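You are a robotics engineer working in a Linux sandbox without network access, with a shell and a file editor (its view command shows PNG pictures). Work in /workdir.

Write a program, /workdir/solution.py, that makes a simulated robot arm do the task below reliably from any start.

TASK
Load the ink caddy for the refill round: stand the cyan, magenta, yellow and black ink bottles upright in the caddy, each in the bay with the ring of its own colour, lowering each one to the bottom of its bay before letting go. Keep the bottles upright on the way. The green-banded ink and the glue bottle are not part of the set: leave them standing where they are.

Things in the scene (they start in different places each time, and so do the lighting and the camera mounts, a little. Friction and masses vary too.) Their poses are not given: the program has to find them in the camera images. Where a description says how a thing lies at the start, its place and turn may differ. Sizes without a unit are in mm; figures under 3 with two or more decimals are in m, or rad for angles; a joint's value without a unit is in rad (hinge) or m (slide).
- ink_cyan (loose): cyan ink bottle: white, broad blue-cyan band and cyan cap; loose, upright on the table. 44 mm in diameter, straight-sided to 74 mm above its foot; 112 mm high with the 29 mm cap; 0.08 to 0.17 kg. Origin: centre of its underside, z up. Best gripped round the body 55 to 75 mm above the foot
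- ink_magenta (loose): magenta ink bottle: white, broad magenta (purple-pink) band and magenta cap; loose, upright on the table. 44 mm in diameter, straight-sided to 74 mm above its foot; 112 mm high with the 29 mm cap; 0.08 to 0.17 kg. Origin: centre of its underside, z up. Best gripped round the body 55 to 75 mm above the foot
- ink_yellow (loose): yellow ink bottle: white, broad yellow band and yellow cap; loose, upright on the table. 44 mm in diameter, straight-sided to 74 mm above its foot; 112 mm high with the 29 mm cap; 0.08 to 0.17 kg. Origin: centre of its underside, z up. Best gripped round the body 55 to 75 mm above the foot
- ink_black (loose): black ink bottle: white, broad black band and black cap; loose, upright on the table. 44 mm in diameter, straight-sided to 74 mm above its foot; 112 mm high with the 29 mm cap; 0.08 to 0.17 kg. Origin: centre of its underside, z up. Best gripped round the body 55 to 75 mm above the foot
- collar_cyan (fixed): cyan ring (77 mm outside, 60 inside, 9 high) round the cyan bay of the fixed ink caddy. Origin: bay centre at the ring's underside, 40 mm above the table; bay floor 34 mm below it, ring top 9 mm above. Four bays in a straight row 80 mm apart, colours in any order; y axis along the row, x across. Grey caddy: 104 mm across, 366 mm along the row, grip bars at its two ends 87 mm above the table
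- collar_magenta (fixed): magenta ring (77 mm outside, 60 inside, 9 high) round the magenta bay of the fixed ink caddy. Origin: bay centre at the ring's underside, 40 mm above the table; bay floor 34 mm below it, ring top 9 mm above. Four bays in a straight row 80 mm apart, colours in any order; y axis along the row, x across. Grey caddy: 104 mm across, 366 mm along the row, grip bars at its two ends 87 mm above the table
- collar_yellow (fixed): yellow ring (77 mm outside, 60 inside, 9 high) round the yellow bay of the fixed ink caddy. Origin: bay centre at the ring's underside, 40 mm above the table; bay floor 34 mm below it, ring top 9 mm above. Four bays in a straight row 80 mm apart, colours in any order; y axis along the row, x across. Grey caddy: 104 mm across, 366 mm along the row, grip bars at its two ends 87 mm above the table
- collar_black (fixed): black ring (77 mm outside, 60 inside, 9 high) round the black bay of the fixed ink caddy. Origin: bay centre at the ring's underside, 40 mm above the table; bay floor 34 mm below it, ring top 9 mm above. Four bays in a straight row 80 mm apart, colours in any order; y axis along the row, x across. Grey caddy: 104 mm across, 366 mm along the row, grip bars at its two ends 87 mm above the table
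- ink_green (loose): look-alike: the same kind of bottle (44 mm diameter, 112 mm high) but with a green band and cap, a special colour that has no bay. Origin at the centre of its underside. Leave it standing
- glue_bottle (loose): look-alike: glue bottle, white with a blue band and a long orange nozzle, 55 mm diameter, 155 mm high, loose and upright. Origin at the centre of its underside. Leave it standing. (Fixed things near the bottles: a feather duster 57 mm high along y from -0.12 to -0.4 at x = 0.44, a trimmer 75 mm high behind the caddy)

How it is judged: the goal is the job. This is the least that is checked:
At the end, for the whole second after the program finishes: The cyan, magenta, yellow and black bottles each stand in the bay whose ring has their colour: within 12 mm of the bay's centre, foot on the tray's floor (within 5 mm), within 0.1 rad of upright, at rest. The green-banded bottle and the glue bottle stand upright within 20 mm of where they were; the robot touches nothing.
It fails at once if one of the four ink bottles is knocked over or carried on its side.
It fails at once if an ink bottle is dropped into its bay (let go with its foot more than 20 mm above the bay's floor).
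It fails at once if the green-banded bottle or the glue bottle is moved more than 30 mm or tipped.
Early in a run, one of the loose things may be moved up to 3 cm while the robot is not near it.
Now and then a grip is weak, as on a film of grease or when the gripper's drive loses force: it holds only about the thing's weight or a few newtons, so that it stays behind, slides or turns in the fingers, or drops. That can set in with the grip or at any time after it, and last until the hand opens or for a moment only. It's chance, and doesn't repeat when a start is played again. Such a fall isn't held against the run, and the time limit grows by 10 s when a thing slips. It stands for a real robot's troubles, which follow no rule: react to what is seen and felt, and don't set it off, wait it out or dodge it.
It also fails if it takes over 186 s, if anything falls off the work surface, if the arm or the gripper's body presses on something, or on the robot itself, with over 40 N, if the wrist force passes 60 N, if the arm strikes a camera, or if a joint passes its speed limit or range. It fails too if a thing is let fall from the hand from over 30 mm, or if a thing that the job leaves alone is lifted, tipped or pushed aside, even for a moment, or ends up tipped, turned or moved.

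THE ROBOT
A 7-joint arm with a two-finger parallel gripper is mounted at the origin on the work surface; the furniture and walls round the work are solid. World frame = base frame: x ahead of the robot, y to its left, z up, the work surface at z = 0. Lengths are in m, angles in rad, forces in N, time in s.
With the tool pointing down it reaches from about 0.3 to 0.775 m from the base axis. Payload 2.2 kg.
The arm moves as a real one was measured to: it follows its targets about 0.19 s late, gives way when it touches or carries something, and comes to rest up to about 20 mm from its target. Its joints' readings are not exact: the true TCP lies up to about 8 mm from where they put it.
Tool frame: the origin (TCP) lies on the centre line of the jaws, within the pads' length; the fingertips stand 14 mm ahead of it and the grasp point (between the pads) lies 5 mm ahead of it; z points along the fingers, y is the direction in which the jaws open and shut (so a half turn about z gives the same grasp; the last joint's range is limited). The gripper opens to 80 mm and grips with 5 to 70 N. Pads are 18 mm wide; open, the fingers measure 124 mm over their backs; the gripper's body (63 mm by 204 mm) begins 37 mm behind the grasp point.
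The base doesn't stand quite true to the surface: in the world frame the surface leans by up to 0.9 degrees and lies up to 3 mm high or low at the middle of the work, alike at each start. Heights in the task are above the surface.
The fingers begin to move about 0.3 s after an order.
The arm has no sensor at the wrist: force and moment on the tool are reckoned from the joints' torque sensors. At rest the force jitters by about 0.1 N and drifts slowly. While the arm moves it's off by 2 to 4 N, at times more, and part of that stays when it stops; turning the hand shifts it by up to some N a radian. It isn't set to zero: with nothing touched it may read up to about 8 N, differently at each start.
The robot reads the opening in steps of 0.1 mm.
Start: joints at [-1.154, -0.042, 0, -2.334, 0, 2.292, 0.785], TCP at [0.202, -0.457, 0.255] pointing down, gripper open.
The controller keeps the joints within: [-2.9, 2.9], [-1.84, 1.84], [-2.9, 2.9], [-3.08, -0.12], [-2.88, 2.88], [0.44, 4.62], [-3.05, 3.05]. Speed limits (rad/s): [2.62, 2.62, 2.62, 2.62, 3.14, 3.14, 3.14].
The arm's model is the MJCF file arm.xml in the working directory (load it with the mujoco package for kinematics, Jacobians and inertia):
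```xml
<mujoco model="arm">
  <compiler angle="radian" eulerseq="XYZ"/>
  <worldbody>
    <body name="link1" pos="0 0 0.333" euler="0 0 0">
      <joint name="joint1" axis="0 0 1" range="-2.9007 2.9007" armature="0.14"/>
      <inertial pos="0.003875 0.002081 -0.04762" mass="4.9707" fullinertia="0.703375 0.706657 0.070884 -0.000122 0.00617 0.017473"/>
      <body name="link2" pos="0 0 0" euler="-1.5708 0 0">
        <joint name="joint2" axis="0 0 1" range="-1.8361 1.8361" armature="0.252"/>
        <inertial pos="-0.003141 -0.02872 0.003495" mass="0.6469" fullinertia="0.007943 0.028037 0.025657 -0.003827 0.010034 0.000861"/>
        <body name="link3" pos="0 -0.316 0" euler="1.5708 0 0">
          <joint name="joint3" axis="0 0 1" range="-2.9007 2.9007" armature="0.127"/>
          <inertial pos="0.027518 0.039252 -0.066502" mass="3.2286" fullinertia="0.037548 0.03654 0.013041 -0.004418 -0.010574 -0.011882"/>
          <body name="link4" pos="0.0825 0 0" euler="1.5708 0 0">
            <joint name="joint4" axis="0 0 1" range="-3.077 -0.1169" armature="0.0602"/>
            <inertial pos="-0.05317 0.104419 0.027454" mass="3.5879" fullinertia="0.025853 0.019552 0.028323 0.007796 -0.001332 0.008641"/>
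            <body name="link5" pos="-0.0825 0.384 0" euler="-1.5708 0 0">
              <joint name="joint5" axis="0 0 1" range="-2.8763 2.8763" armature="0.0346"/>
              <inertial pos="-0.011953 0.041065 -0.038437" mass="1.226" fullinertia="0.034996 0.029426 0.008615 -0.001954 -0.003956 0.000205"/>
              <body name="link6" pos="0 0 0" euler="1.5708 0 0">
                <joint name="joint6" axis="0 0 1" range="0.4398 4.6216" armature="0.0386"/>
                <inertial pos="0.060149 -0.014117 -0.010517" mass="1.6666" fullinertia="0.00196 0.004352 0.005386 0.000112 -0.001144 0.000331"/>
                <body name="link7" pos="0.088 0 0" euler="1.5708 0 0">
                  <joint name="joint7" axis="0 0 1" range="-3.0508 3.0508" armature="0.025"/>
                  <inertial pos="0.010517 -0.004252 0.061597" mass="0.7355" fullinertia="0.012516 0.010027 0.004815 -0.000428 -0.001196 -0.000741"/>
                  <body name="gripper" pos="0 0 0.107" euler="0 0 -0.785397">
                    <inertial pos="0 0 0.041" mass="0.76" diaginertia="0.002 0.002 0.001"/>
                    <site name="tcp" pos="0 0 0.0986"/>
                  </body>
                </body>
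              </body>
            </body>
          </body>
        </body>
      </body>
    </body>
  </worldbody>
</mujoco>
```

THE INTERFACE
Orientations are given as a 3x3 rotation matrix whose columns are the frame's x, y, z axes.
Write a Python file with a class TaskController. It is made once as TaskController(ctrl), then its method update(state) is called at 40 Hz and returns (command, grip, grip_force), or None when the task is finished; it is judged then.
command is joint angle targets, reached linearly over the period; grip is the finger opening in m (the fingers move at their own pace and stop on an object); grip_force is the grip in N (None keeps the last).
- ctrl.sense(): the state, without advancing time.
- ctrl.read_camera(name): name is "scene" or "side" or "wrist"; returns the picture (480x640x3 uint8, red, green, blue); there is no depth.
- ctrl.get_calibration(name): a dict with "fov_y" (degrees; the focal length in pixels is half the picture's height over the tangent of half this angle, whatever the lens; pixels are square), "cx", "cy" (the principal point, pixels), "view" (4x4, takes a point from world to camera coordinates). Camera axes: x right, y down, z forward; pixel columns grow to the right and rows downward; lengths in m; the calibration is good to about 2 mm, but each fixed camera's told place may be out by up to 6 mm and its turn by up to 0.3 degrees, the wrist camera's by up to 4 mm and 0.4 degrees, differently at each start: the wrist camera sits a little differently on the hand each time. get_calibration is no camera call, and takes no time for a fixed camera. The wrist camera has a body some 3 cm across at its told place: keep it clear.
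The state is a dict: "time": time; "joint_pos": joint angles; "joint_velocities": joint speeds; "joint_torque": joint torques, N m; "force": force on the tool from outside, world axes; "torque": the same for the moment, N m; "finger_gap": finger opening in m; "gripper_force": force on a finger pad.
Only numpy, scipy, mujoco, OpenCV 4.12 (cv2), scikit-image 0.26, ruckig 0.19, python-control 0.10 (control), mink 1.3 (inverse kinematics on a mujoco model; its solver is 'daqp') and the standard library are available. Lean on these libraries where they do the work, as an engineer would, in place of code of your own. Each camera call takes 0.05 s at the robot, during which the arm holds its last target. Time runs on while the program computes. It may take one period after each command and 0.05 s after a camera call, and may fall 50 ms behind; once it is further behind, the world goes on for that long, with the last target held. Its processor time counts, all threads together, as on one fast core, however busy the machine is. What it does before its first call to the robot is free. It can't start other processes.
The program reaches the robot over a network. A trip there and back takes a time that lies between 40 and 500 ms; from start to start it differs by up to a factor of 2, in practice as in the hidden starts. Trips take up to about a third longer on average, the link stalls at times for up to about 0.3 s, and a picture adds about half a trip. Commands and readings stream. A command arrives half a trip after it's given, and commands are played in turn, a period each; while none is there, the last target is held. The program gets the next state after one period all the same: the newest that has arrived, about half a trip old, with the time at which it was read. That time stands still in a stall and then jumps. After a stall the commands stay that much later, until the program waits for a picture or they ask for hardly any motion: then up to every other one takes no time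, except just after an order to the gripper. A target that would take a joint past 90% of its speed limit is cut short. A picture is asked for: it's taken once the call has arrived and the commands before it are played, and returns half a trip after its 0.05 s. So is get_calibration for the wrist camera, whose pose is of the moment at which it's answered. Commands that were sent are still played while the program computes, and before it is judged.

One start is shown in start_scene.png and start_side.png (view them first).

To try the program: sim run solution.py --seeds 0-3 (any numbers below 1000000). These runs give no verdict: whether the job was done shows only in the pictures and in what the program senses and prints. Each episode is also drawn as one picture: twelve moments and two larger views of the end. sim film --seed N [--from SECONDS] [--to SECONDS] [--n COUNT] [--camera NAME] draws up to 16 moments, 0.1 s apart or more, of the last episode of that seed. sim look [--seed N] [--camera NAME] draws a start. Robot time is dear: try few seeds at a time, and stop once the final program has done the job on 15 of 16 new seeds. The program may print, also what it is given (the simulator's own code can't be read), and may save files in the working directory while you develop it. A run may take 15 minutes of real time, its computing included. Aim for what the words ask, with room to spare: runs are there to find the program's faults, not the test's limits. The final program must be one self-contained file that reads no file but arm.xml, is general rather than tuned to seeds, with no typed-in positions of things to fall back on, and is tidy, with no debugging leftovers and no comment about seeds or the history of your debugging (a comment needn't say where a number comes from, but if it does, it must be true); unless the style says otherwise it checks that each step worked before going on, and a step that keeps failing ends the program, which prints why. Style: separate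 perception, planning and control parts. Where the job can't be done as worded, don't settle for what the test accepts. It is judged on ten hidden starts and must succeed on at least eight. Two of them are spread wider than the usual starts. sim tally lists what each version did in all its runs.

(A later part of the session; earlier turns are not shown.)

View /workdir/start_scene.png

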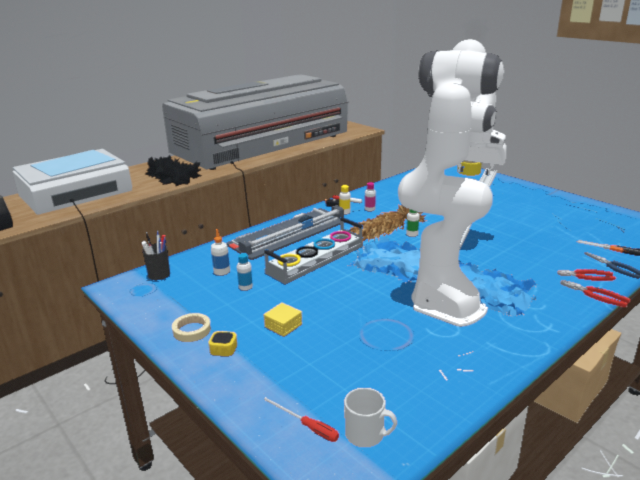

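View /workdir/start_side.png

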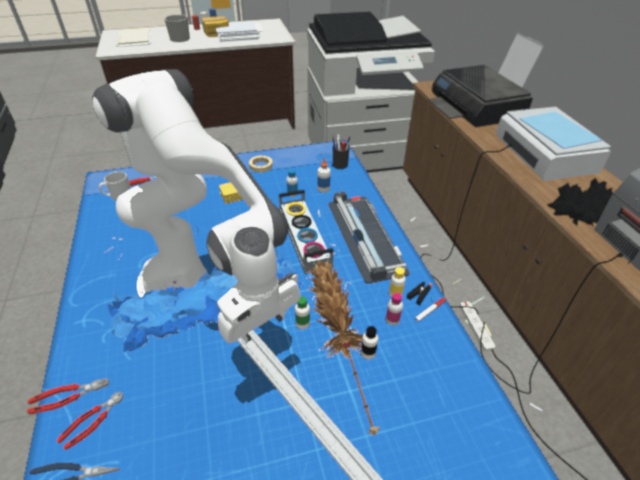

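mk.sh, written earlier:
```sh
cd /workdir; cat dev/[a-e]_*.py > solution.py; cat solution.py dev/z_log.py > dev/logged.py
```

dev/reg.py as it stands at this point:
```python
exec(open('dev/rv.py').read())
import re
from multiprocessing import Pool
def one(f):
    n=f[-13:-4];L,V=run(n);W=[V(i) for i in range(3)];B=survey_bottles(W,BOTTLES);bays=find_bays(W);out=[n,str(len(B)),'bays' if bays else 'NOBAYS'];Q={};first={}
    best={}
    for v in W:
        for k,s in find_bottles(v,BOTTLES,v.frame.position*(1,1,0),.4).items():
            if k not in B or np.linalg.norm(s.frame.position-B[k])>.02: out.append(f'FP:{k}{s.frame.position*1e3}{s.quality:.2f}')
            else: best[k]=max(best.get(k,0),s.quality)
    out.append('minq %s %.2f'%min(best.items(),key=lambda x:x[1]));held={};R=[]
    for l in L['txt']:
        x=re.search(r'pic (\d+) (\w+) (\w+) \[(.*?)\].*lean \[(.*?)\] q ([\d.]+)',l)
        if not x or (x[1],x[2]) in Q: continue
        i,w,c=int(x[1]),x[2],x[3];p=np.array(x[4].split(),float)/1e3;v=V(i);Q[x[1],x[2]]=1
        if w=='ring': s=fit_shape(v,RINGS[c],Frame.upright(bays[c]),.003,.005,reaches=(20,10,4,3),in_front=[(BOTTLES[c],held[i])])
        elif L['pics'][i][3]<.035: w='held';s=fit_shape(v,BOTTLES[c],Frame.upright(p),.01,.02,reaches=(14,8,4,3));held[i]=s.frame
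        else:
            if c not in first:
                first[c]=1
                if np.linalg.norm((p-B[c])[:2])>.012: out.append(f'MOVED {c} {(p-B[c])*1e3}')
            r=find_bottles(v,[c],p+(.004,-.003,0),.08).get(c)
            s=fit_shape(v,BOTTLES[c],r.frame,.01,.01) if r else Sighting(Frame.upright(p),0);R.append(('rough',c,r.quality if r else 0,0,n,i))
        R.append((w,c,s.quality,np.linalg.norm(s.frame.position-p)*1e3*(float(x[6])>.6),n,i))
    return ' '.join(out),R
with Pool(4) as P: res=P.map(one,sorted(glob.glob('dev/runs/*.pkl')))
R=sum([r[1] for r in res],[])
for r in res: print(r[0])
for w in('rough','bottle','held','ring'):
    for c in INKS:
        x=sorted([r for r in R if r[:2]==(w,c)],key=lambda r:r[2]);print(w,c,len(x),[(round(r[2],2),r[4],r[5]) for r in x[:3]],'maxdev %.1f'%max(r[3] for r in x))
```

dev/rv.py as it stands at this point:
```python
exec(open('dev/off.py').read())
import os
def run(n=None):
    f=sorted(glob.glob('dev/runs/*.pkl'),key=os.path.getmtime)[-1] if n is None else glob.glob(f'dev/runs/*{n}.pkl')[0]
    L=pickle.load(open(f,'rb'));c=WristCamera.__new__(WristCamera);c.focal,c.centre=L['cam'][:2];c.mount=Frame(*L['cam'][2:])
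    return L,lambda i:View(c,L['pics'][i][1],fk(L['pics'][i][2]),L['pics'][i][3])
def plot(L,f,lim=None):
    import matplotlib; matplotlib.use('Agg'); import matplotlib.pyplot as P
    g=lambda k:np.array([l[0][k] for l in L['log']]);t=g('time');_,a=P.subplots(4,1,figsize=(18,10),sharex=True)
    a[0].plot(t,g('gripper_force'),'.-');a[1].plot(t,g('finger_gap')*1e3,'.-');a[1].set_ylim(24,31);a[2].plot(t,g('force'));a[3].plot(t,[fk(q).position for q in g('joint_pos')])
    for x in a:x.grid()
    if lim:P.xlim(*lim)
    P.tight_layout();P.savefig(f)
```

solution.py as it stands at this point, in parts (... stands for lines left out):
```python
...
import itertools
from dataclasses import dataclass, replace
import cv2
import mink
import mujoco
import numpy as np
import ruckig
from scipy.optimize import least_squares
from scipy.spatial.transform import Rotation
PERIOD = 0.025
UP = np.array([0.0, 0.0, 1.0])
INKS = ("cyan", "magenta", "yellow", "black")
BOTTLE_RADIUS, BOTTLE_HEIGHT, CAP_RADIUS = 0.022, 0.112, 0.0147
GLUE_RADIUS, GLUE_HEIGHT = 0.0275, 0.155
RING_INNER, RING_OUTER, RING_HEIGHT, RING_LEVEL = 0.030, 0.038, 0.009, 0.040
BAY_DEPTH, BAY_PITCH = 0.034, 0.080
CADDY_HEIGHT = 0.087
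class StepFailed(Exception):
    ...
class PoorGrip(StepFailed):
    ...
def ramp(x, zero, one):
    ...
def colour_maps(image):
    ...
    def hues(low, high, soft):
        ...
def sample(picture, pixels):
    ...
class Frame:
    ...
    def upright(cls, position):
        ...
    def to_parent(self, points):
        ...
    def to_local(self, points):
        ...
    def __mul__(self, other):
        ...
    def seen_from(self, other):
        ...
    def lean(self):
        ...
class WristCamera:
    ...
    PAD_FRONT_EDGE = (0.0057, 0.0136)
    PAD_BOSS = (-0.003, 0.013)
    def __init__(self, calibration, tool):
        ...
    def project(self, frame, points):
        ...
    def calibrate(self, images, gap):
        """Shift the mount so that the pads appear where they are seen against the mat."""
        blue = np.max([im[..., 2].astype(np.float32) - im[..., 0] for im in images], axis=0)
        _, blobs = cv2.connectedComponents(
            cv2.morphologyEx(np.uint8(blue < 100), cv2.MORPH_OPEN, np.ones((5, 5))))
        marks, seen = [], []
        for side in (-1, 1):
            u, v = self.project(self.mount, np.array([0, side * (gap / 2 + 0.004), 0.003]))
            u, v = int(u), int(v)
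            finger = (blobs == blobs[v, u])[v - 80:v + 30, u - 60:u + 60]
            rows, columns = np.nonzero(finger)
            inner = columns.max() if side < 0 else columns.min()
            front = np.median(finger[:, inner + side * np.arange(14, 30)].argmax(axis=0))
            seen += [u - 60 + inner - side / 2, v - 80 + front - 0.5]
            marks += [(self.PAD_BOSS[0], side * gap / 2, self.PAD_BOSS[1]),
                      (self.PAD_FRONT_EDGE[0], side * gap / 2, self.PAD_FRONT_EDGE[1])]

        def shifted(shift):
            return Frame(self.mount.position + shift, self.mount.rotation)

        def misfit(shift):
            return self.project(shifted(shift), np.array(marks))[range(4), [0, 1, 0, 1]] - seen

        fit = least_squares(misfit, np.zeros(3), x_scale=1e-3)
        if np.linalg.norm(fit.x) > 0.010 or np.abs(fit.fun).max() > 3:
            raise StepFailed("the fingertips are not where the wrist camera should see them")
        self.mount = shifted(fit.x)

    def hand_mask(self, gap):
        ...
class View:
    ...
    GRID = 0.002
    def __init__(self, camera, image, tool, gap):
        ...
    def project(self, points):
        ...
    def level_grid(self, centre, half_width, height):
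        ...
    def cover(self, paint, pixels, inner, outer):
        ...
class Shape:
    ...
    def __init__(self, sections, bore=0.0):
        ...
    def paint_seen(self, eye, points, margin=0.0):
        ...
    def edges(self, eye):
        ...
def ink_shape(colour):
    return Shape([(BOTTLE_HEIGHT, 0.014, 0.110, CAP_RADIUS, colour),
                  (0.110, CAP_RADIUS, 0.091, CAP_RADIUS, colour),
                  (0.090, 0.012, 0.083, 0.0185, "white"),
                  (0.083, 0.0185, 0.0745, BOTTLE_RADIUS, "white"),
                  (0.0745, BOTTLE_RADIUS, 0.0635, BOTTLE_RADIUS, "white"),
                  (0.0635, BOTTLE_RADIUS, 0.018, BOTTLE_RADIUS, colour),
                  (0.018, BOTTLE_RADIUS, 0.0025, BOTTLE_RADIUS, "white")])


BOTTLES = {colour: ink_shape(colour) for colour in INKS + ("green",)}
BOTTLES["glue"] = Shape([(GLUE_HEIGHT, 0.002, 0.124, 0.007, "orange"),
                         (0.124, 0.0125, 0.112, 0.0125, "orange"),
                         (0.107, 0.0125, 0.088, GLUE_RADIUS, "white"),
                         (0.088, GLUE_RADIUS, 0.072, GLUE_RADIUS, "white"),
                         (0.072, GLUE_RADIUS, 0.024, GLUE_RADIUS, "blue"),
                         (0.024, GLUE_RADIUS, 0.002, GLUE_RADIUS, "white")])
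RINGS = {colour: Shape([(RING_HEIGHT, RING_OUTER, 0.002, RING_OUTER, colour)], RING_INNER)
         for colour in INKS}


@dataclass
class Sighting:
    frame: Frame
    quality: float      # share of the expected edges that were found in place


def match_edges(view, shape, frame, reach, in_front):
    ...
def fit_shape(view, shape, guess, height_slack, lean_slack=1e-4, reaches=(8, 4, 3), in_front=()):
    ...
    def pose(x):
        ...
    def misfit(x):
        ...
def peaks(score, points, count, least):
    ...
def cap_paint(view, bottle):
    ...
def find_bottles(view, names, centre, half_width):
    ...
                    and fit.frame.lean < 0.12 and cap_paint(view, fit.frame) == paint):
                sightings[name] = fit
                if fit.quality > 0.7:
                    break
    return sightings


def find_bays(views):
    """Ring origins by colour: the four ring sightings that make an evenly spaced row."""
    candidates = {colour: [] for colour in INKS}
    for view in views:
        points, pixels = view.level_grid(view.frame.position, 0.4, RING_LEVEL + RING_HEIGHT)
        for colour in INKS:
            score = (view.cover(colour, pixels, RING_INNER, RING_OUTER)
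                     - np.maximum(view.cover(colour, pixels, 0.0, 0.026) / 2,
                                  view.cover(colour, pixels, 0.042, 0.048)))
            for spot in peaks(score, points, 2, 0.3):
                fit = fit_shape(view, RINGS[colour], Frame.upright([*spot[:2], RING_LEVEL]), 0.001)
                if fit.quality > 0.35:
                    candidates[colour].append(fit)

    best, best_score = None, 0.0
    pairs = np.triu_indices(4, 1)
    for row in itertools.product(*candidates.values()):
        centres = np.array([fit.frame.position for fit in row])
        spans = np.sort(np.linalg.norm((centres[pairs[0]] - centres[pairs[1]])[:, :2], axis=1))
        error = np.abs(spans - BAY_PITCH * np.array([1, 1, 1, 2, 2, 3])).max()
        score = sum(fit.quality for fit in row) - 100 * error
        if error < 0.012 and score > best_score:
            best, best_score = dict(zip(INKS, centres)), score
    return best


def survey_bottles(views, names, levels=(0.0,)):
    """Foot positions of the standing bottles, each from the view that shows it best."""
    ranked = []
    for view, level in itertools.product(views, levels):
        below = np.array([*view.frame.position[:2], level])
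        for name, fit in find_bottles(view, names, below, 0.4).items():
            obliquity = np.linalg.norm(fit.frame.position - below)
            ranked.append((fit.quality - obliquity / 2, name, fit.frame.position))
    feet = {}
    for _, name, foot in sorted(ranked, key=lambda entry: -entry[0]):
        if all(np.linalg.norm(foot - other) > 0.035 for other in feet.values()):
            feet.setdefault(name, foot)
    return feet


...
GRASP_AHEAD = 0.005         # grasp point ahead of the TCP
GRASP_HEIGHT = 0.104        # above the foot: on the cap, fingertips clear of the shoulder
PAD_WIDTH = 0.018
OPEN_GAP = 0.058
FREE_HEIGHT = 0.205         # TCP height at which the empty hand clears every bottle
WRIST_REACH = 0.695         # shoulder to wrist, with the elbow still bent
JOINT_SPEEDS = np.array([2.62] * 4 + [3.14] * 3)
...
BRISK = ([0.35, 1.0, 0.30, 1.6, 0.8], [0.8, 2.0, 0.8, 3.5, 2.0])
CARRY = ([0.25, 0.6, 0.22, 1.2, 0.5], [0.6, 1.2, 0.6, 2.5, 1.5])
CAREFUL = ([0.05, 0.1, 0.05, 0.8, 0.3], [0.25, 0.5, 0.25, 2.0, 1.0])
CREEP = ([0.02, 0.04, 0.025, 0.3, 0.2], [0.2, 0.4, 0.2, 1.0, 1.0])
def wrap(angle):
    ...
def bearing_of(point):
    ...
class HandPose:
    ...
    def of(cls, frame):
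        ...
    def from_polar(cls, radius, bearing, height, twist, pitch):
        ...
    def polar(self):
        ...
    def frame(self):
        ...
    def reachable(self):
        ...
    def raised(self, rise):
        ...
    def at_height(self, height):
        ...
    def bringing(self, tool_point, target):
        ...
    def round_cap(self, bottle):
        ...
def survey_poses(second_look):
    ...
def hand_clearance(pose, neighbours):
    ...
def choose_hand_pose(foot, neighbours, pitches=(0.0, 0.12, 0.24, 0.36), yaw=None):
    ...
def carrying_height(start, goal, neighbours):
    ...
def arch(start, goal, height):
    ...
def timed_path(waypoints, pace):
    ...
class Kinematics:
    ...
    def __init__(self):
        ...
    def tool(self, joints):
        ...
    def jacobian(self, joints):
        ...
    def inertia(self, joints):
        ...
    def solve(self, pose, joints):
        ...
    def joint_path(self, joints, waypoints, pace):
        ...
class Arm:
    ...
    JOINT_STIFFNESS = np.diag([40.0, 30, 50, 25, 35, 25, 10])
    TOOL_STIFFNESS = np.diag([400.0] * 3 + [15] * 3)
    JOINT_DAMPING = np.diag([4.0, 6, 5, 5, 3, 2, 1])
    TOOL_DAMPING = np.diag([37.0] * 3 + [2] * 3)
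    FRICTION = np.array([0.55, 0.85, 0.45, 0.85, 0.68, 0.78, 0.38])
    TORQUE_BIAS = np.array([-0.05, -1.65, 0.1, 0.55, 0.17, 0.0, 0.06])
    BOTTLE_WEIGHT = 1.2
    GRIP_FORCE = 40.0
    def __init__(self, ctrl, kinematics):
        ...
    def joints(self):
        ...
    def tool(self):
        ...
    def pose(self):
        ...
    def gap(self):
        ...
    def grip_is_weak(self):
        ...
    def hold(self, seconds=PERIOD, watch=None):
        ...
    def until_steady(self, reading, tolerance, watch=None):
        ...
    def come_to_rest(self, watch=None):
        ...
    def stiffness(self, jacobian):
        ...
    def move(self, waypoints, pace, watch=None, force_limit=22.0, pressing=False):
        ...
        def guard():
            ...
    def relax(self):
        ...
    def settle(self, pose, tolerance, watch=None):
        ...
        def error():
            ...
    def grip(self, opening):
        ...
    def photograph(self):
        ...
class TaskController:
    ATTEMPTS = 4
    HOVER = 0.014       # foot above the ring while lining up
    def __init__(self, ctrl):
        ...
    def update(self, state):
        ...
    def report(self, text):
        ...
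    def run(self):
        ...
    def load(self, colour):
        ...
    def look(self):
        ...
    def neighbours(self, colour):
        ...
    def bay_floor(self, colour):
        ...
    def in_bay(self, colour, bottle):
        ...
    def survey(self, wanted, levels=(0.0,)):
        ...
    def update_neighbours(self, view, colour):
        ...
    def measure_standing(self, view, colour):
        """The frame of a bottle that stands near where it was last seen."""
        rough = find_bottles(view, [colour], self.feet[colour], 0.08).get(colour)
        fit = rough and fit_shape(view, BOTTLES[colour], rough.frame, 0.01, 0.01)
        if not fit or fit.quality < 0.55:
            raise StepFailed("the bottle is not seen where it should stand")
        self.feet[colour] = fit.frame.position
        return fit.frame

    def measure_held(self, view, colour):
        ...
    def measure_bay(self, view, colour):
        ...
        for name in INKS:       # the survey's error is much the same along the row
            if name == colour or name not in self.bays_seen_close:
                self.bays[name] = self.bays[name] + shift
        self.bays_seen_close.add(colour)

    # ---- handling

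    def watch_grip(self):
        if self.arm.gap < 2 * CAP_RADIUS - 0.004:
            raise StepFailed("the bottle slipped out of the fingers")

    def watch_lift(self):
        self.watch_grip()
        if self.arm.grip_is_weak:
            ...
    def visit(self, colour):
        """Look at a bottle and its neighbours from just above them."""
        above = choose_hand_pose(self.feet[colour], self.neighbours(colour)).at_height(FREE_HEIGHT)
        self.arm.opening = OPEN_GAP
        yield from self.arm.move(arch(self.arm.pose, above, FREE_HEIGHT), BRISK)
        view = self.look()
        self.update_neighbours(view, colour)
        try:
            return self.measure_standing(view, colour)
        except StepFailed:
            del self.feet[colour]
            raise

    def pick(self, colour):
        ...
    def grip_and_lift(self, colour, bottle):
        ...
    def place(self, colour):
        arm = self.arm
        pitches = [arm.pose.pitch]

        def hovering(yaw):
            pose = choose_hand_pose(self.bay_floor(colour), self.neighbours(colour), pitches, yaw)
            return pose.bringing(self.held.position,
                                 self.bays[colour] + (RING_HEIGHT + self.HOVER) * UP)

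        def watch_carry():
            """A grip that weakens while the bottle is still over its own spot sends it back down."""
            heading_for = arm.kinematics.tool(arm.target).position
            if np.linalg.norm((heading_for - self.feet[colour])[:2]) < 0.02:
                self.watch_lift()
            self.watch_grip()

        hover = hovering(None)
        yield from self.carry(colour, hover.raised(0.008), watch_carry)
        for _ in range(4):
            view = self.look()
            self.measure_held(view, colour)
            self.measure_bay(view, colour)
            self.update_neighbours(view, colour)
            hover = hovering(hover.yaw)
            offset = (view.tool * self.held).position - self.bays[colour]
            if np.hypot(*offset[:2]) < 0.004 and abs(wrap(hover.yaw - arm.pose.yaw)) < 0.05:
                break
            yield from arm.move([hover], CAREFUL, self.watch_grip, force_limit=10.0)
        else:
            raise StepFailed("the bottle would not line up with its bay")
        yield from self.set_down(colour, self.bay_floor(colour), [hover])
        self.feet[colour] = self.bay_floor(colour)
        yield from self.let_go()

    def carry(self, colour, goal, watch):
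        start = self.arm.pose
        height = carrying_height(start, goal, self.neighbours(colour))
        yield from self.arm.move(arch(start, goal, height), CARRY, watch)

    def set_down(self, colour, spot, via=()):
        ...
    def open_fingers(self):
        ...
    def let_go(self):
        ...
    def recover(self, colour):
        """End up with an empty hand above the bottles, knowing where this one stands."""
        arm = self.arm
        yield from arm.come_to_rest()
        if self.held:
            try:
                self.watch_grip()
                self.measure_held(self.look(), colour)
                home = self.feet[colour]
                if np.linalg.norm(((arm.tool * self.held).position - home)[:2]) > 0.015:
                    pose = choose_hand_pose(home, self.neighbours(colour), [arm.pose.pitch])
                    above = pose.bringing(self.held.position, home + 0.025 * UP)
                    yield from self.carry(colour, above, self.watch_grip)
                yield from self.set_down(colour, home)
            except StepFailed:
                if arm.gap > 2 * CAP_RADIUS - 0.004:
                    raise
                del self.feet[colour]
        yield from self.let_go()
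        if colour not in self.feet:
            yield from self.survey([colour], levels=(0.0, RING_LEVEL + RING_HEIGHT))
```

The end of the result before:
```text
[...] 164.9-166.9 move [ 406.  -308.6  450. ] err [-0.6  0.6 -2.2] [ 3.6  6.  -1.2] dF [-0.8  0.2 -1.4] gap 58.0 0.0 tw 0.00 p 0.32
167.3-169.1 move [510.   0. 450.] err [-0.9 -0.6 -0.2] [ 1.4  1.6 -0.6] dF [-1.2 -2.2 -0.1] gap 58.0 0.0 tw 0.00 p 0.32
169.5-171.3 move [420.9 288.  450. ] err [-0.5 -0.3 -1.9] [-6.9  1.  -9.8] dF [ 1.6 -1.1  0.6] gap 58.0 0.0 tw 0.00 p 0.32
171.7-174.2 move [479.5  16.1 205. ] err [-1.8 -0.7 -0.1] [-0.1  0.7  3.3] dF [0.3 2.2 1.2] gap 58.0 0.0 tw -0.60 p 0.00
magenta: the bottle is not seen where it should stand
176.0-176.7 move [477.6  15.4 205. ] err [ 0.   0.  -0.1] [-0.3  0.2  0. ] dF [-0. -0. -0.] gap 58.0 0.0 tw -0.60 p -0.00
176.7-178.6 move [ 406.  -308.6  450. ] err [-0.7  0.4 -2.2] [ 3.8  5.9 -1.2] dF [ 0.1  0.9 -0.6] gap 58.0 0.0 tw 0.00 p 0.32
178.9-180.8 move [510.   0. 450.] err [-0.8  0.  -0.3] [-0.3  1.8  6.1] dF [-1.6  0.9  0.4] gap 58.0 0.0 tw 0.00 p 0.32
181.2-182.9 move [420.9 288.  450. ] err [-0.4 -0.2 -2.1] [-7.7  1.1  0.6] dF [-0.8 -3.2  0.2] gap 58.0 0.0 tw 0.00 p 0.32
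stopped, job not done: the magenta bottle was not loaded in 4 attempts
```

```bash
cd /workdir; python3 - <<'E'
exec(open('dev/ed.py').read())
ed('b','def find_bays(','''def locate_bottle(view, name, near):
    """Close-up sighting of a bottle on the table or the caddy near a point, or None."""
    fits = [fit_shape(view, BOTTLES[name], rough.frame, 0.01, 0.01)
            for level in STANDING_LEVELS
            for rough in find_bottles(view, [name], np.array([*near[:2], level]), 0.08).values()]
    return max((fit for fit in fits if fit.quality > 0.55), key=lambda fit: fit.quality, default=None)


def find_bays(''',
'''         for colour in INKS}


@data''','''         for colour in INKS}
STANDING_LEVELS = (RING_LEVEL - BAY_DEPTH, RING_LEVEL + RING_HEIGHT)


@data''','def survey_bottles(views, names, levels=(0.0,)):','def survey_bottles(views, names, levels):',
'fit.quality - obliquity / 2,','fit.quality - obliquity / 2 - 2 * level,')
ed('e',('        rough = find_bottles','            raise StepFailed("the bottle is not seen where'),'''        fit = locate_bottle(view, colour, self.feet[colour])
        if not fit:
''',
('        try:\n            return self.measure_standing','    def pick'),'        return self.measure_standing(view, colour)\n\n',
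('                    raise\n                del self',None),'''                    raise
        yield from self.let_go()
        fit = locate_bottle(self.look(), colour, arm.tool.position)
        if fit:
            self.feet[colour] = fit.frame.position
        else:
            yield from self.survey([colour], STANDING_LEVELS)
''',
'''            except StepFailed:
                if arm.gap > 2 * CAP_RADIUS - 0.004:
''','''            except StepFailed:
                if not self.hand_is_empty():
''',
'''    def watch_grip(self):
        if self.arm.gap < 2 * CAP_RADIUS - 0.004:''','''    def hand_is_empty(self):
        return self.arm.gap < 2 * CAP_RADIUS - 0.004

    def watch_grip(self):
        if self.hand_is_empty():''')
s=open('dev/reg.py').read().replace('(W,BOTTLES)','(W,BOTTLES,(0.,))');i=s.index("            r=find_bottles(v,[c]");j=s.index("        R.append((w")
s=s[:i]+"            s=locate_bottle(v,c,p+(.004,-.003,0)) or Sighting(Frame.upright(p),0)\n"+s[j:]
open('dev/reg.py','w').write(s.replace("'rough',",""))
E
sh dev/mk.sh; OMP_NUM_THREADS=1 python3 dev/reg.py | tail -18; python3 - <<'E'
exec(open('dev/rv.py').read())
L,V=run(218871357)
for i,p in enumerate(L['pics']):
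    if p[0]>148 and fk(p[2]).position[2]<.3: s=locate_bottle(V(i),'magenta',fk(p[2]).position);print(i,s and (s.frame.position*1e3,s.quality))
print(survey_bottles([V(i) for i in(-1,-2,-3)],INKS,STANDING_LEVELS)['magenta']*1e3)
E
sed -n '/= Task/,$p' solution.py; awk 'length>100' solution.py
```

```text
218389946 6 bays minq cyan 0.67
218714814 6 bays minq magenta 0.73
218718293 6 bays minq glue 0.83 MOVED black [-16.5   9.3   9.1]
218721168 6 bays minq cyan 0.67
218774379 6 bays minq cyan 0.90
218871357 6 bays minq cyan 0.74 MOVED cyan [-16.8   0.4   5.3]
bottle cyan 71 [(0.68, '218714814', 13), (0.72, '218718293', 9), (0.72, '218721168', 19)] maxdev 0.8
bottle magenta 47 [(0.8, '218277556', 20), (0.81, '218721168', 14), (0.83, '218389946', 14)] maxdev 0.3
bottle yellow 50 [(0.75, '218278286', 27), (0.78, '218871357', 12), (0.82, '218187037', 26)] maxdev 0.2
bottle black 45 [(0.73, '218714814', 24), (0.77, '218871357', 21), (0.78, '218718293', 26)] maxdev 0.1
held cyan 64 [(0.62, '218714814', 12), (0.63, '218714814', 11), (0.64, '218286184', 23)] maxdev 0.5
held magenta 44 [(0.58, '218721168', 12), (0.61, '218278286', 14), (0.63, '218356967', 13)] maxdev 0.9
held yellow 45 [(0.63, '218277556', 7), (0.64, '218389946', 7), (0.66, '218718293', 14)] maxdev 2.0
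held black 43 [(0.65, '218356967', 7), (0.65, '218714814', 22), (0.66, '218277556', 13)] maxdev 0.3
ring cyan 37 [(0.9, '218714814', 12), (0.93, '218286184', 15), (0.93, '218286184', 19)] maxdev 0.3
ring magenta 28 [(0.9, '218286184', 6), (0.91, '218714814', 6), (0.94, '218721168', 13)] maxdev 0.2
ring yellow 28 [(0.94, '218714814', 17), (0.96, '218718293', 14), (0.96, '217975343', 27)] maxdev 0.2
ring black 27 [(0.79, '218188164', 25), (0.83, '218188164', 24), (0.98, '218714814', 22)] maxdev 0.2
40 (array([472.4,  18. ,  12.5]), 0.8495827033955563)
44 (array([472.5,  18. ,  12.4]), 0.8425643233842746)
48 (array([472.5,  18. ,  12.5]), 0.8407643312101911)
[479.4  16.   49. ]
# ====================================================================== Task

class TaskController:
    ATTEMPTS = 4
    HOVER = 0.014       # foot above the ring while lining up

    def __init__(self, ctrl):
        self.arm = Arm(ctrl, Kinematics())
        self.camera = WristCamera(ctrl.get_calibration("wrist"), self.arm.tool)
        self.feet = {}          # where each bottle was last seen standing
        self.bays = None        # ring origins by colour
        self.bays_seen_close = set()
        self.held = None        # the held bottle's frame, seen from the tool
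        self.script = self.run()

    def update(self, state):
        self.arm.state = state
        return next(self.script, None)

    def report(self, text):
        print(f"[{self.arm.state['time']:5.1f} s] {text}")

    def run(self):
        try:
            yield from self.survey(list(BOTTLES))
            for colour in sorted(INKS, key=lambda ink: -self.feet[ink][1]):
                yield from self.load(colour)
            self.report("done: all four bottles were seen standing in their bays")
        except StepFailed as failure:
            self.report(f"stopped, job not done: {failure}")

    def load(self, colour):
        for _ in range(self.ATTEMPTS):
            try:
                bottle = yield from self.visit(colour)
                if not self.in_bay(colour, bottle):
                    yield from self.pick(colour)
                    yield from self.place(colour)
                    bottle = self.measure_standing(self.look(), colour)
                if self.in_bay(colour, bottle):
                    offset = np.linalg.norm((bottle.position - self.bays[colour])[:2])
                    self.report(f"{colour} stands in its bay, {offset * 1000:.1f} mm off centre")
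                    return
                raise StepFailed("the bottle does not stand properly in its bay")
            except StepFailed as failure:
                self.report(f"{colour}: {failure}")
                yield from self.recover(colour)
        raise StepFailed(f"the {colour} bottle was not loaded in {self.ATTEMPTS} attempts")

    # ---- looking

    def look(self):
        return View(self.camera, *self.arm.photograph())

    def neighbours(self, colour):
        return {name: foot for name, foot in self.feet.items() if name != colour}

    def bay_floor(self, colour):
        return self.bays[colour] - BAY_DEPTH * UP

    def in_bay(self, colour, bottle):
        offset = bottle.position - self.bay_floor(colour)
        return np.hypot(*offset[:2]) < 0.010 and abs(offset[2]) < 0.007 and bottle.lean < 0.08

    def survey(self, wanted, levels=(0.0,)):
        """Find the bottles from above; the first time, also the camera's mount and the bays."""
        views = []
        for second_look in (False, True):
            shots = []
            for pose in survey_poses(second_look):
                yield from self.arm.move([pose], BRISK)
                shots.append(self.arm.photograph())
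            if not views and not self.bays:
                self.camera.calibrate([shot[0] for shot in shots], self.arm.gap)
            views += [View(self.camera, *shot) for shot in shots]
            self.bays = self.bays or find_bays(views)
            feet = survey_bottles(views, wanted, levels)
            self.feet.update(feet)
            missing = [name for name in wanted if name not in feet]
            if self.bays and not missing:
                return
        if not self.bays:
            raise StepFailed("the caddy's four rings were not found")
        if set(missing) & set(INKS):
            raise StepFailed(f"not found standing anywhere: {', '.join(missing)}")
        self.report(f"not seen in the work area: {', '.join(missing)}")

    def update_neighbours(self, view, colour):
        """Follow the bottles near the hand, in case one has been moved."""
        for name, foot in self.neighbours(colour).items():
            if np.linalg.norm((foot - view.tool.position)[:2]) < 0.18:
                for fit in find_bottles(view, [name], foot, 0.06).values():
                    self.feet[name] = fit.frame.position

    def measure_standing(self, view, colour):
        """The frame of a bottle that stands near where it was last seen."""
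        fit = locate_bottle(view, colour, self.feet[colour])
        if not fit:
            raise StepFailed("the bottle is not seen where it should stand")
        self.feet[colour] = fit.frame.position
        return fit.frame

    def measure_held(self, view, colour):
        """Update the bottle's place in the fingers; returns how far it has slid down."""
        expected = view.tool * self.held
        guesses = [Frame(expected.position - slide * UP, expected.rotation)
                   for slide in (0.0, 0.007, 0.014)]
        fit = max((fit_shape(view, BOTTLES[colour], guess, 0.01, 0.02, reaches=(14, 8, 4, 3))
                   for guess in guesses), key=lambda fit: fit.quality)
        if fit.quality < 0.45:
            raise StepFailed("the bottle is not seen in the fingers")
        self.held = fit.frame.seen_from(view.tool)
        return expected.position[2] - fit.frame.position[2]

    def measure_bay(self, view, colour):
        in_front = [(BOTTLES[colour], view.tool * self.held)]
        in_front += [(BOTTLES[name], Frame.upright(foot))
                     for name, foot in self.neighbours(colour).items()]
        fit = fit_shape(view, RINGS[colour], Frame.upright(self.bays[colour]), 0.003, 0.005,
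                        reaches=(20, 10, 4, 3), in_front=in_front)
        shift = fit.frame.position - self.bays[colour]
        if fit.quality < 0.4 or np.linalg.norm(shift) > 0.025:
            raise StepFailed("the ring is not seen under the bottle")
        for name in INKS:       # the survey's error is much the same along the row
            if name == colour or name not in self.bays_seen_close:
                self.bays[name] = self.bays[name] + shift
        self.bays_seen_close.add(colour)

    # ---- handling

    def hand_is_empty(self):
        return self.arm.gap < 2 * CAP_RADIUS - 0.004

    def watch_grip(self):
        if self.hand_is_empty():
            raise StepFailed("the bottle slipped out of the fingers")

    def watch_lift(self):
        self.watch_grip()
        if self.arm.grip_is_weak:
            raise PoorGrip("the grip has lost force")

    def visit(self, colour):
        """Look at a bottle and its neighbours from just above them."""
        above = choose_hand_pose(self.feet[colour], self.neighbours(colour)).at_height(FREE_HEIGHT)
        self.arm.opening = OPEN_GAP
        yield from self.arm.move(arch(self.arm.pose, above, FREE_HEIGHT), BRISK)
        view = self.look()
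        self.update_neighbours(view, colour)
        return self.measure_standing(view, colour)

    def pick(self, colour):
        arm = self.arm
        grasp = choose_hand_pose(self.feet[colour], self.neighbours(colour), yaw=arm.pose.yaw)
        yield from arm.move([grasp.at_height(FREE_HEIGHT), grasp.raised(0.034)], CARRY)
        for attempt in range(self.ATTEMPTS):
            bottle = self.measure_standing(self.look(), colour)
            grasp = grasp.round_cap(bottle)
            via = [] if attempt else [grasp.raised(0.026)]
            yield from arm.move([*via, grasp], CAREFUL, force_limit=10.0)
            yield from arm.settle(grasp, 0.002)
            try:
                return (yield from self.grip_and_lift(colour, bottle))
            except PoorGrip as trouble:
                self.report(f"{colour}: {trouble}; gripping again")
                yield from arm.come_to_rest()
                yield from self.set_down(colour, self.feet[colour])
                yield from self.open_fingers()
        raise StepFailed("the fingers get no firm hold")

    def grip_and_lift(self, colour, bottle):
        arm = self.arm
        yield from arm.grip(0.0)
        if abs(arm.gap - 2 * CAP_RADIUS) > 0.003:
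            raise StepFailed(f"the fingers closed to {arm.gap * 1000:.1f} mm, not on the cap")
        self.held = bottle.seen_from(arm.tool)
        arm.loaded = True
        yield from arm.move([arm.pose.raised(0.010)], CAREFUL, self.watch_lift)
        slide = self.measure_held(self.look(), colour)
        if slide > 0.003:
            raise PoorGrip(f"the bottle slid {slide * 1000:.0f} mm in the fingers")
        self.watch_lift()

    def place(self, colour):
        arm = self.arm
        pitches = [arm.pose.pitch]

        def hovering(yaw):
            pose = choose_hand_pose(self.bay_floor(colour), self.neighbours(colour), pitches, yaw)
            return pose.bringing(self.held.position,
                                 self.bays[colour] + (RING_HEIGHT + self.HOVER) * UP)

        def watch_carry():
            """A grip that weakens while the bottle is still over its own spot sends it back down."""
            heading_for = arm.kinematics.tool(arm.target).position
            if np.linalg.norm((heading_for - self.feet[colour])[:2]) < 0.02:
                self.watch_lift()
            self.watch_grip()

        hover = hovering(None)
        yield from self.carry(colour, hover.raised(0.008), watch_carry)
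        for _ in range(4):
            view = self.look()
            self.measure_held(view, colour)
            self.measure_bay(view, colour)
            self.update_neighbours(view, colour)
            hover = hovering(hover.yaw)
            offset = (view.tool * self.held).position - self.bays[colour]
            if np.hypot(*offset[:2]) < 0.004 and abs(wrap(hover.yaw - arm.pose.yaw)) < 0.05:
                break
            yield from arm.move([hover], CAREFUL, self.watch_grip, force_limit=10.0)
        else:
            raise StepFailed("the bottle would not line up with its bay")
        yield from self.set_down(colour, self.bay_floor(colour), [hover])
        self.feet[colour] = self.bay_floor(colour)
        yield from self.let_go()

    def carry(self, colour, goal, watch):
        start = self.arm.pose
        height = carrying_height(start, goal, self.neighbours(colour))
        yield from self.arm.move(arch(start, goal, height), CARRY, watch)

    def set_down(self, colour, spot, via=()):
        """Lower the held bottle onto a spot until the surface there holds the hand back."""
        arm = self.arm
        seated = arm.pose.bringing(self.held.position, spot)
        if arm.tool.position[2] - seated.position[2] > 0.015:
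            yield from arm.move([*via, seated.raised(0.005)], CAREFUL, self.watch_grip,
                                force_limit=12.0, pressing=True)
        for depth in (0.007, 0.012, 0.017):
            pressed = seated.raised(-depth)
            yield from arm.move([pressed], CREEP, self.watch_grip, pressing=True)
            if arm.tool.position[2] - pressed.position[2] > 0.004:
                break
        else:
            raise StepFailed("the bottle found no floor")
        if arm.tool.position[2] - seated.position[2] > 0.006:
            self.measure_held(self.look(), colour)
            if (arm.tool * self.held).position[2] - spot[2] > 0.008:
                raise StepFailed("the bottle stopped short of the floor")

    def open_fingers(self):
        """Stop pressing down, and open."""
        arm = self.arm
        self.held, arm.loaded = None, False
        yield from arm.relax()
        yield from arm.grip(OPEN_GAP)
        if arm.gap < OPEN_GAP - 0.005:
            raise StepFailed("the fingers do not open")

    def let_go(self):
        yield from self.open_fingers()
        pose = self.arm.pose
        yield from self.arm.move([pose.at_height(max(FREE_HEIGHT, pose.position[2]))], CARRY)

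    def recover(self, colour):
        """End up with an empty hand above the bottles, knowing where this one stands."""
        arm = self.arm
        yield from arm.come_to_rest()
        if self.held:
            try:
                self.watch_grip()
                self.measure_held(self.look(), colour)
                home = self.feet[colour]
                if np.linalg.norm(((arm.tool * self.held).position - home)[:2]) > 0.015:
                    pose = choose_hand_pose(home, self.neighbours(colour), [arm.pose.pitch])
                    above = pose.bringing(self.held.position, home + 0.025 * UP)
                    yield from self.carry(colour, above, self.watch_grip)
                yield from self.set_down(colour, home)
            except StepFailed:
                if not self.hand_is_empty():
                    raise
        yield from self.let_go()
        fit = locate_bottle(self.look(), colour, arm.tool.position)
        if fit:
            self.feet[colour] = fit.frame.position
        else:
            yield from self.survey([colour], STANDING_LEVELS)
    return max((fit for fit in fits if fit.quality > 0.55), key=lambda fit: fit.quality, default=None)
    fingers, palm, camera = (0, 0.012, OPEN_GAP / 2 + 0.024), (0, 0.032, 0.102), (0.065, 0.035, 0.03)
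            """A grip that weakens while the bottle is still over its own spot sends it back down."""
```

```bash
cd /workdir; python3 - <<'E'
exec(open('dev/ed.py').read())
ed('b','    return max((fit for fit in fits if fit.quality > 0.55), key=lambda fit: fit.quality, default=None)','    good = [fit for fit in fits if fit.quality > 0.55]\n    return max(good, key=lambda fit: fit.quality, default=None)','blue < 100','blue < 75')
ed('c','    fingers, palm, camera = (0, 0.012, OPEN_GAP / 2 + 0.024), (0, 0.032, 0.102), (0.065, 0.035, 0.03)','''    # Footprints in the tool frame: centre along x, half sizes along x and y.
    fingers = (0.0, 0.012, OPEN_GAP / 2 + 0.024)
    palm = (0.0, 0.032, 0.102)
    camera = (0.065, 0.035, 0.03)''')
ed('e','A grip that weakens while the bottle is still over its own spot sends it back down.','A weak grip sends the bottle back down as long as it is over its own spot.',
'(0.007, 0.012, 0.017)','(0.007, 0.013, 0.020, 0.027)',
('        views = []\n','            self.bays = self.bays or'),'''        shots = []
        for second_look in (False, True):
            for pose in survey_poses(second_look):
                yield from self.arm.move([pose], BRISK)
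                shots.append(self.arm.photograph())
            if not self.bays and not self.camera.calibrate([s[0] for s in shots], self.arm.gap):
                if second_look:
                    raise StepFailed("the wrist camera does not see the fingertips where it should")
                continue
            views = [View(self.camera, *shot) for shot in shots]
''')
ed('b','''            raise StepFailed("the fingertips are not where the wrist camera should see them")
        self.mount = shifted(fit.x)
''','''            return False
        self.mount = shifted(fit.x)
        return True
''','"""Shift the mount so that the pads appear where they are seen against the mat."""','"""Shift the mount to match the pads as seen against the mat; says if that worked."""')
E
sh dev/mk.sh; awk 'length>100' solution.py; python3 - <<'E'
exec(open('dev/rv.py').read())
x=pickle.load(open(sorted(glob.glob('dev/p2_*'))[0],'rb'))[1][0];o=[]
for f in sorted(glob.glob('dev/runs/*.pkl')):
    L,V=run(f[-13:-4]);c=WristCamera(x[2],fk(x[3]['joint_pos']));p=c.mount.position
    o.append((c.calibrate([p[1] for p in L['pics'][:3]],.08),round(float(np.linalg.norm(c.mount.position-L['cam'][2]))*1e3,1),round(float(np.linalg.norm(c.mount.position-p))*1e3,1)))
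print(o)
E
sim run solution.py --seeds 100-107
```

```text
[(True, 0.1, 5.1), (True, 0.5, 2.2), (True, 0.6, 4.9), (True, 0.1, 4.5), (True, 0.5, 1.3), (True, 0.5, 2.4), (True, 0.1, 5.6), (True, 0.1, 5.4), (True, 0.1, 2.7), (True, 0.1, 3.7), (True, 0.1, 0.4), (True, 0.1, 2.8), (True, 0.1, 3.2), (True, 0.1, 2.7), (True, 0.1, 3.7), (True, 0.1, 3.2), (True, 0.5, 3.7), (True, 0.1, 1.0)]
seed 100: ran (94.04 s, 3.98 s of it while the program computed)
  peaks (forces smoothed over 0.04 s; joint_speed as a share of its limit): {'wrist_N': 6.63, 'joint_speed': 0.4}
  printed:
    [ 29.4 s] yellow stands in its bay, 4.4 mm off centre
    [ 48.5 s] cyan stands in its bay, 3.9 mm off centre
    [ 69.2 s] magenta stands in its bay, 2.4 mm off centre
    [ 92.5 s] black stands in its bay, 2.5 mm off centre
    [ 92.5 s] done: all four bottles were seen standing in their bays
seed 101: ran (101.84 s, 4.08 s of it while the program computed)
  peaks (forces smoothed over 0.04 s; joint_speed as a share of its limit): {'wrist_N': 4.85, 'joint_speed': 0.49}
  printed:
    [ 31.9 s] yellow stands in its bay, 3.5 mm off centre
    [ 54.0 s] cyan stands in its bay, 2.7 mm off centre
    [ 76.5 s] black stands in its bay, 1.8 mm off centre
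    [100.4 s] magenta stands in its bay, 3.9 mm off centre
    [100.4 s] done: all four bottles were seen standing in their bays
seed 102: ran (107.34 s, 3.9 s of it while the program computed)
  peaks (forces smoothed over 0.04 s; joint_speed as a share of its limit): {'wrist_N': 5.47, 'joint_speed': 0.38}
  printed:
    [ 32.7 s] yellow stands in its bay, 3.2 mm off centre
    [ 57.2 s] magenta stands in its bay, 3.0 mm off centre
    [ 81.7 s] black stands in its bay, 2.7 mm off centre
    [105.8 s] cyan stands in its bay, 2.9 mm off centre
    [105.8 s] done: all four bottles were seen standing in their bays
seed 103: ran (113.9 s, 7.43 s of it while the program computed)
  peaks (forces smoothed over 0.04 s; joint_speed as a share of its limit): {'wrist_N': 5.4, 'joint_speed': 0.48}
  printed:
    [ 42.4 s] cyan stands in its bay, 3.1 mm off centre
    [ 63.4 s] black stands in its bay, 2.7 mm off centre
    [ 84.8 s] magenta stands in its bay, 2.1 mm off centre
    [ 92.5 s] yellow: the grip has lost force; gripping again
    [112.4 s] yellow stands in its bay, 2.1 mm off centre
    [112.4 s] done: all four bottles were seen standing in their bays
seed 104: ran (99.47 s, 3.98 s of it while the program computed)
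  peaks (forces smoothed over 0.04 s; joint_speed as a share of its limit): {'wrist_N': 5.56, 'joint_speed': 0.48}
  printed:
    [ 29.1 s] yellow stands in its bay, 3.4 mm off centre
    [ 49.3 s] cyan stands in its bay, 3.0 mm off centre
    [ 56.8 s] magenta: the grip has lost force; gripping again
    [ 77.0 s] magenta stands in its bay, 2.8 mm off centre
    [ 98.0 s] black stands in its bay, 2.5 mm off centre
    [ 98.0 s] done: all four bottles were seen standing in their bays
seed 105: ran (100.77 s, 3.87 s of it while the program computed)
  peaks (forces smoothed over 0.04 s; joint_speed as a share of its limit): {'wrist_N': 4.54, 'joint_speed': 0.44}
  printed:
    [ 30.4 s] black stands in its bay, 2.4 mm off centre
    [ 53.2 s] magenta stands in its bay, 2.7 mm off centre
    [ 76.5 s] yellow stands in its bay, 2.1 mm off centre
    [ 99.2 s] cyan stands in its bay, 3.5 mm off centre
    [ 99.2 s] done: all four bottles were seen standing in their bays
seed 106: ran (118.78 s, 6.03 s of it while the program computed)
  peaks (forces smoothed over 0.04 s; joint_speed as a share of its limit): {'wrist_N': 4.8, 'joint_speed': 0.47}
  printed:
    [ 46.0 s] magenta stands in its bay, 3.1 mm off centre
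    [ 68.5 s] yellow stands in its bay, 3.2 mm off centre
    [ 93.8 s] cyan stands in its bay, 2.2 mm off centre
    [117.3 s] black stands in its bay, 2.0 mm off centre
    [117.3 s] done: all four bottles were seen standing in their bays
seed 107: ran (113.65 s, 4.31 s of it while the program computed)
  peaks (forces smoothed over 0.04 s; joint_speed as a share of its limit): {'wrist_N': 5.07, 'joint_speed': 0.39}
  printed:
    [ 17.7 s] cyan: the grip has lost force; gripping again
    [ 39.0 s] cyan stands in its bay, 2.3 mm off centre
    [ 62.3 s] yellow stands in its bay, 1.5 mm off centre
    [ 87.5 s] magenta stands in its bay, 2.4 mm off centre
    [112.1 s] black stands in its bay, 2.3 mm off centre
    [112.1 s] done: all four bottles were seen standing in their bays
seed 100 drawn, picture: /workdir/pics/film_32_100.png
seed 101 drawn, picture: /workdir/pics/film_32_101.png
seed 102 drawn, picture: /workdir/pics/film_32_102.png
seed 103 drawn, picture: /workdir/pics/film_32_103.png
seed 104 drawn, picture: /workdir/pics/film_32_104.png
seed 105 drawn, picture: /workdir/pics/film_32_105.png
seed 106 drawn, picture: /workdir/pics/film_32_106.png
seed 107 drawn, picture: /workdir/pics/film_32_107.png
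8 run
```

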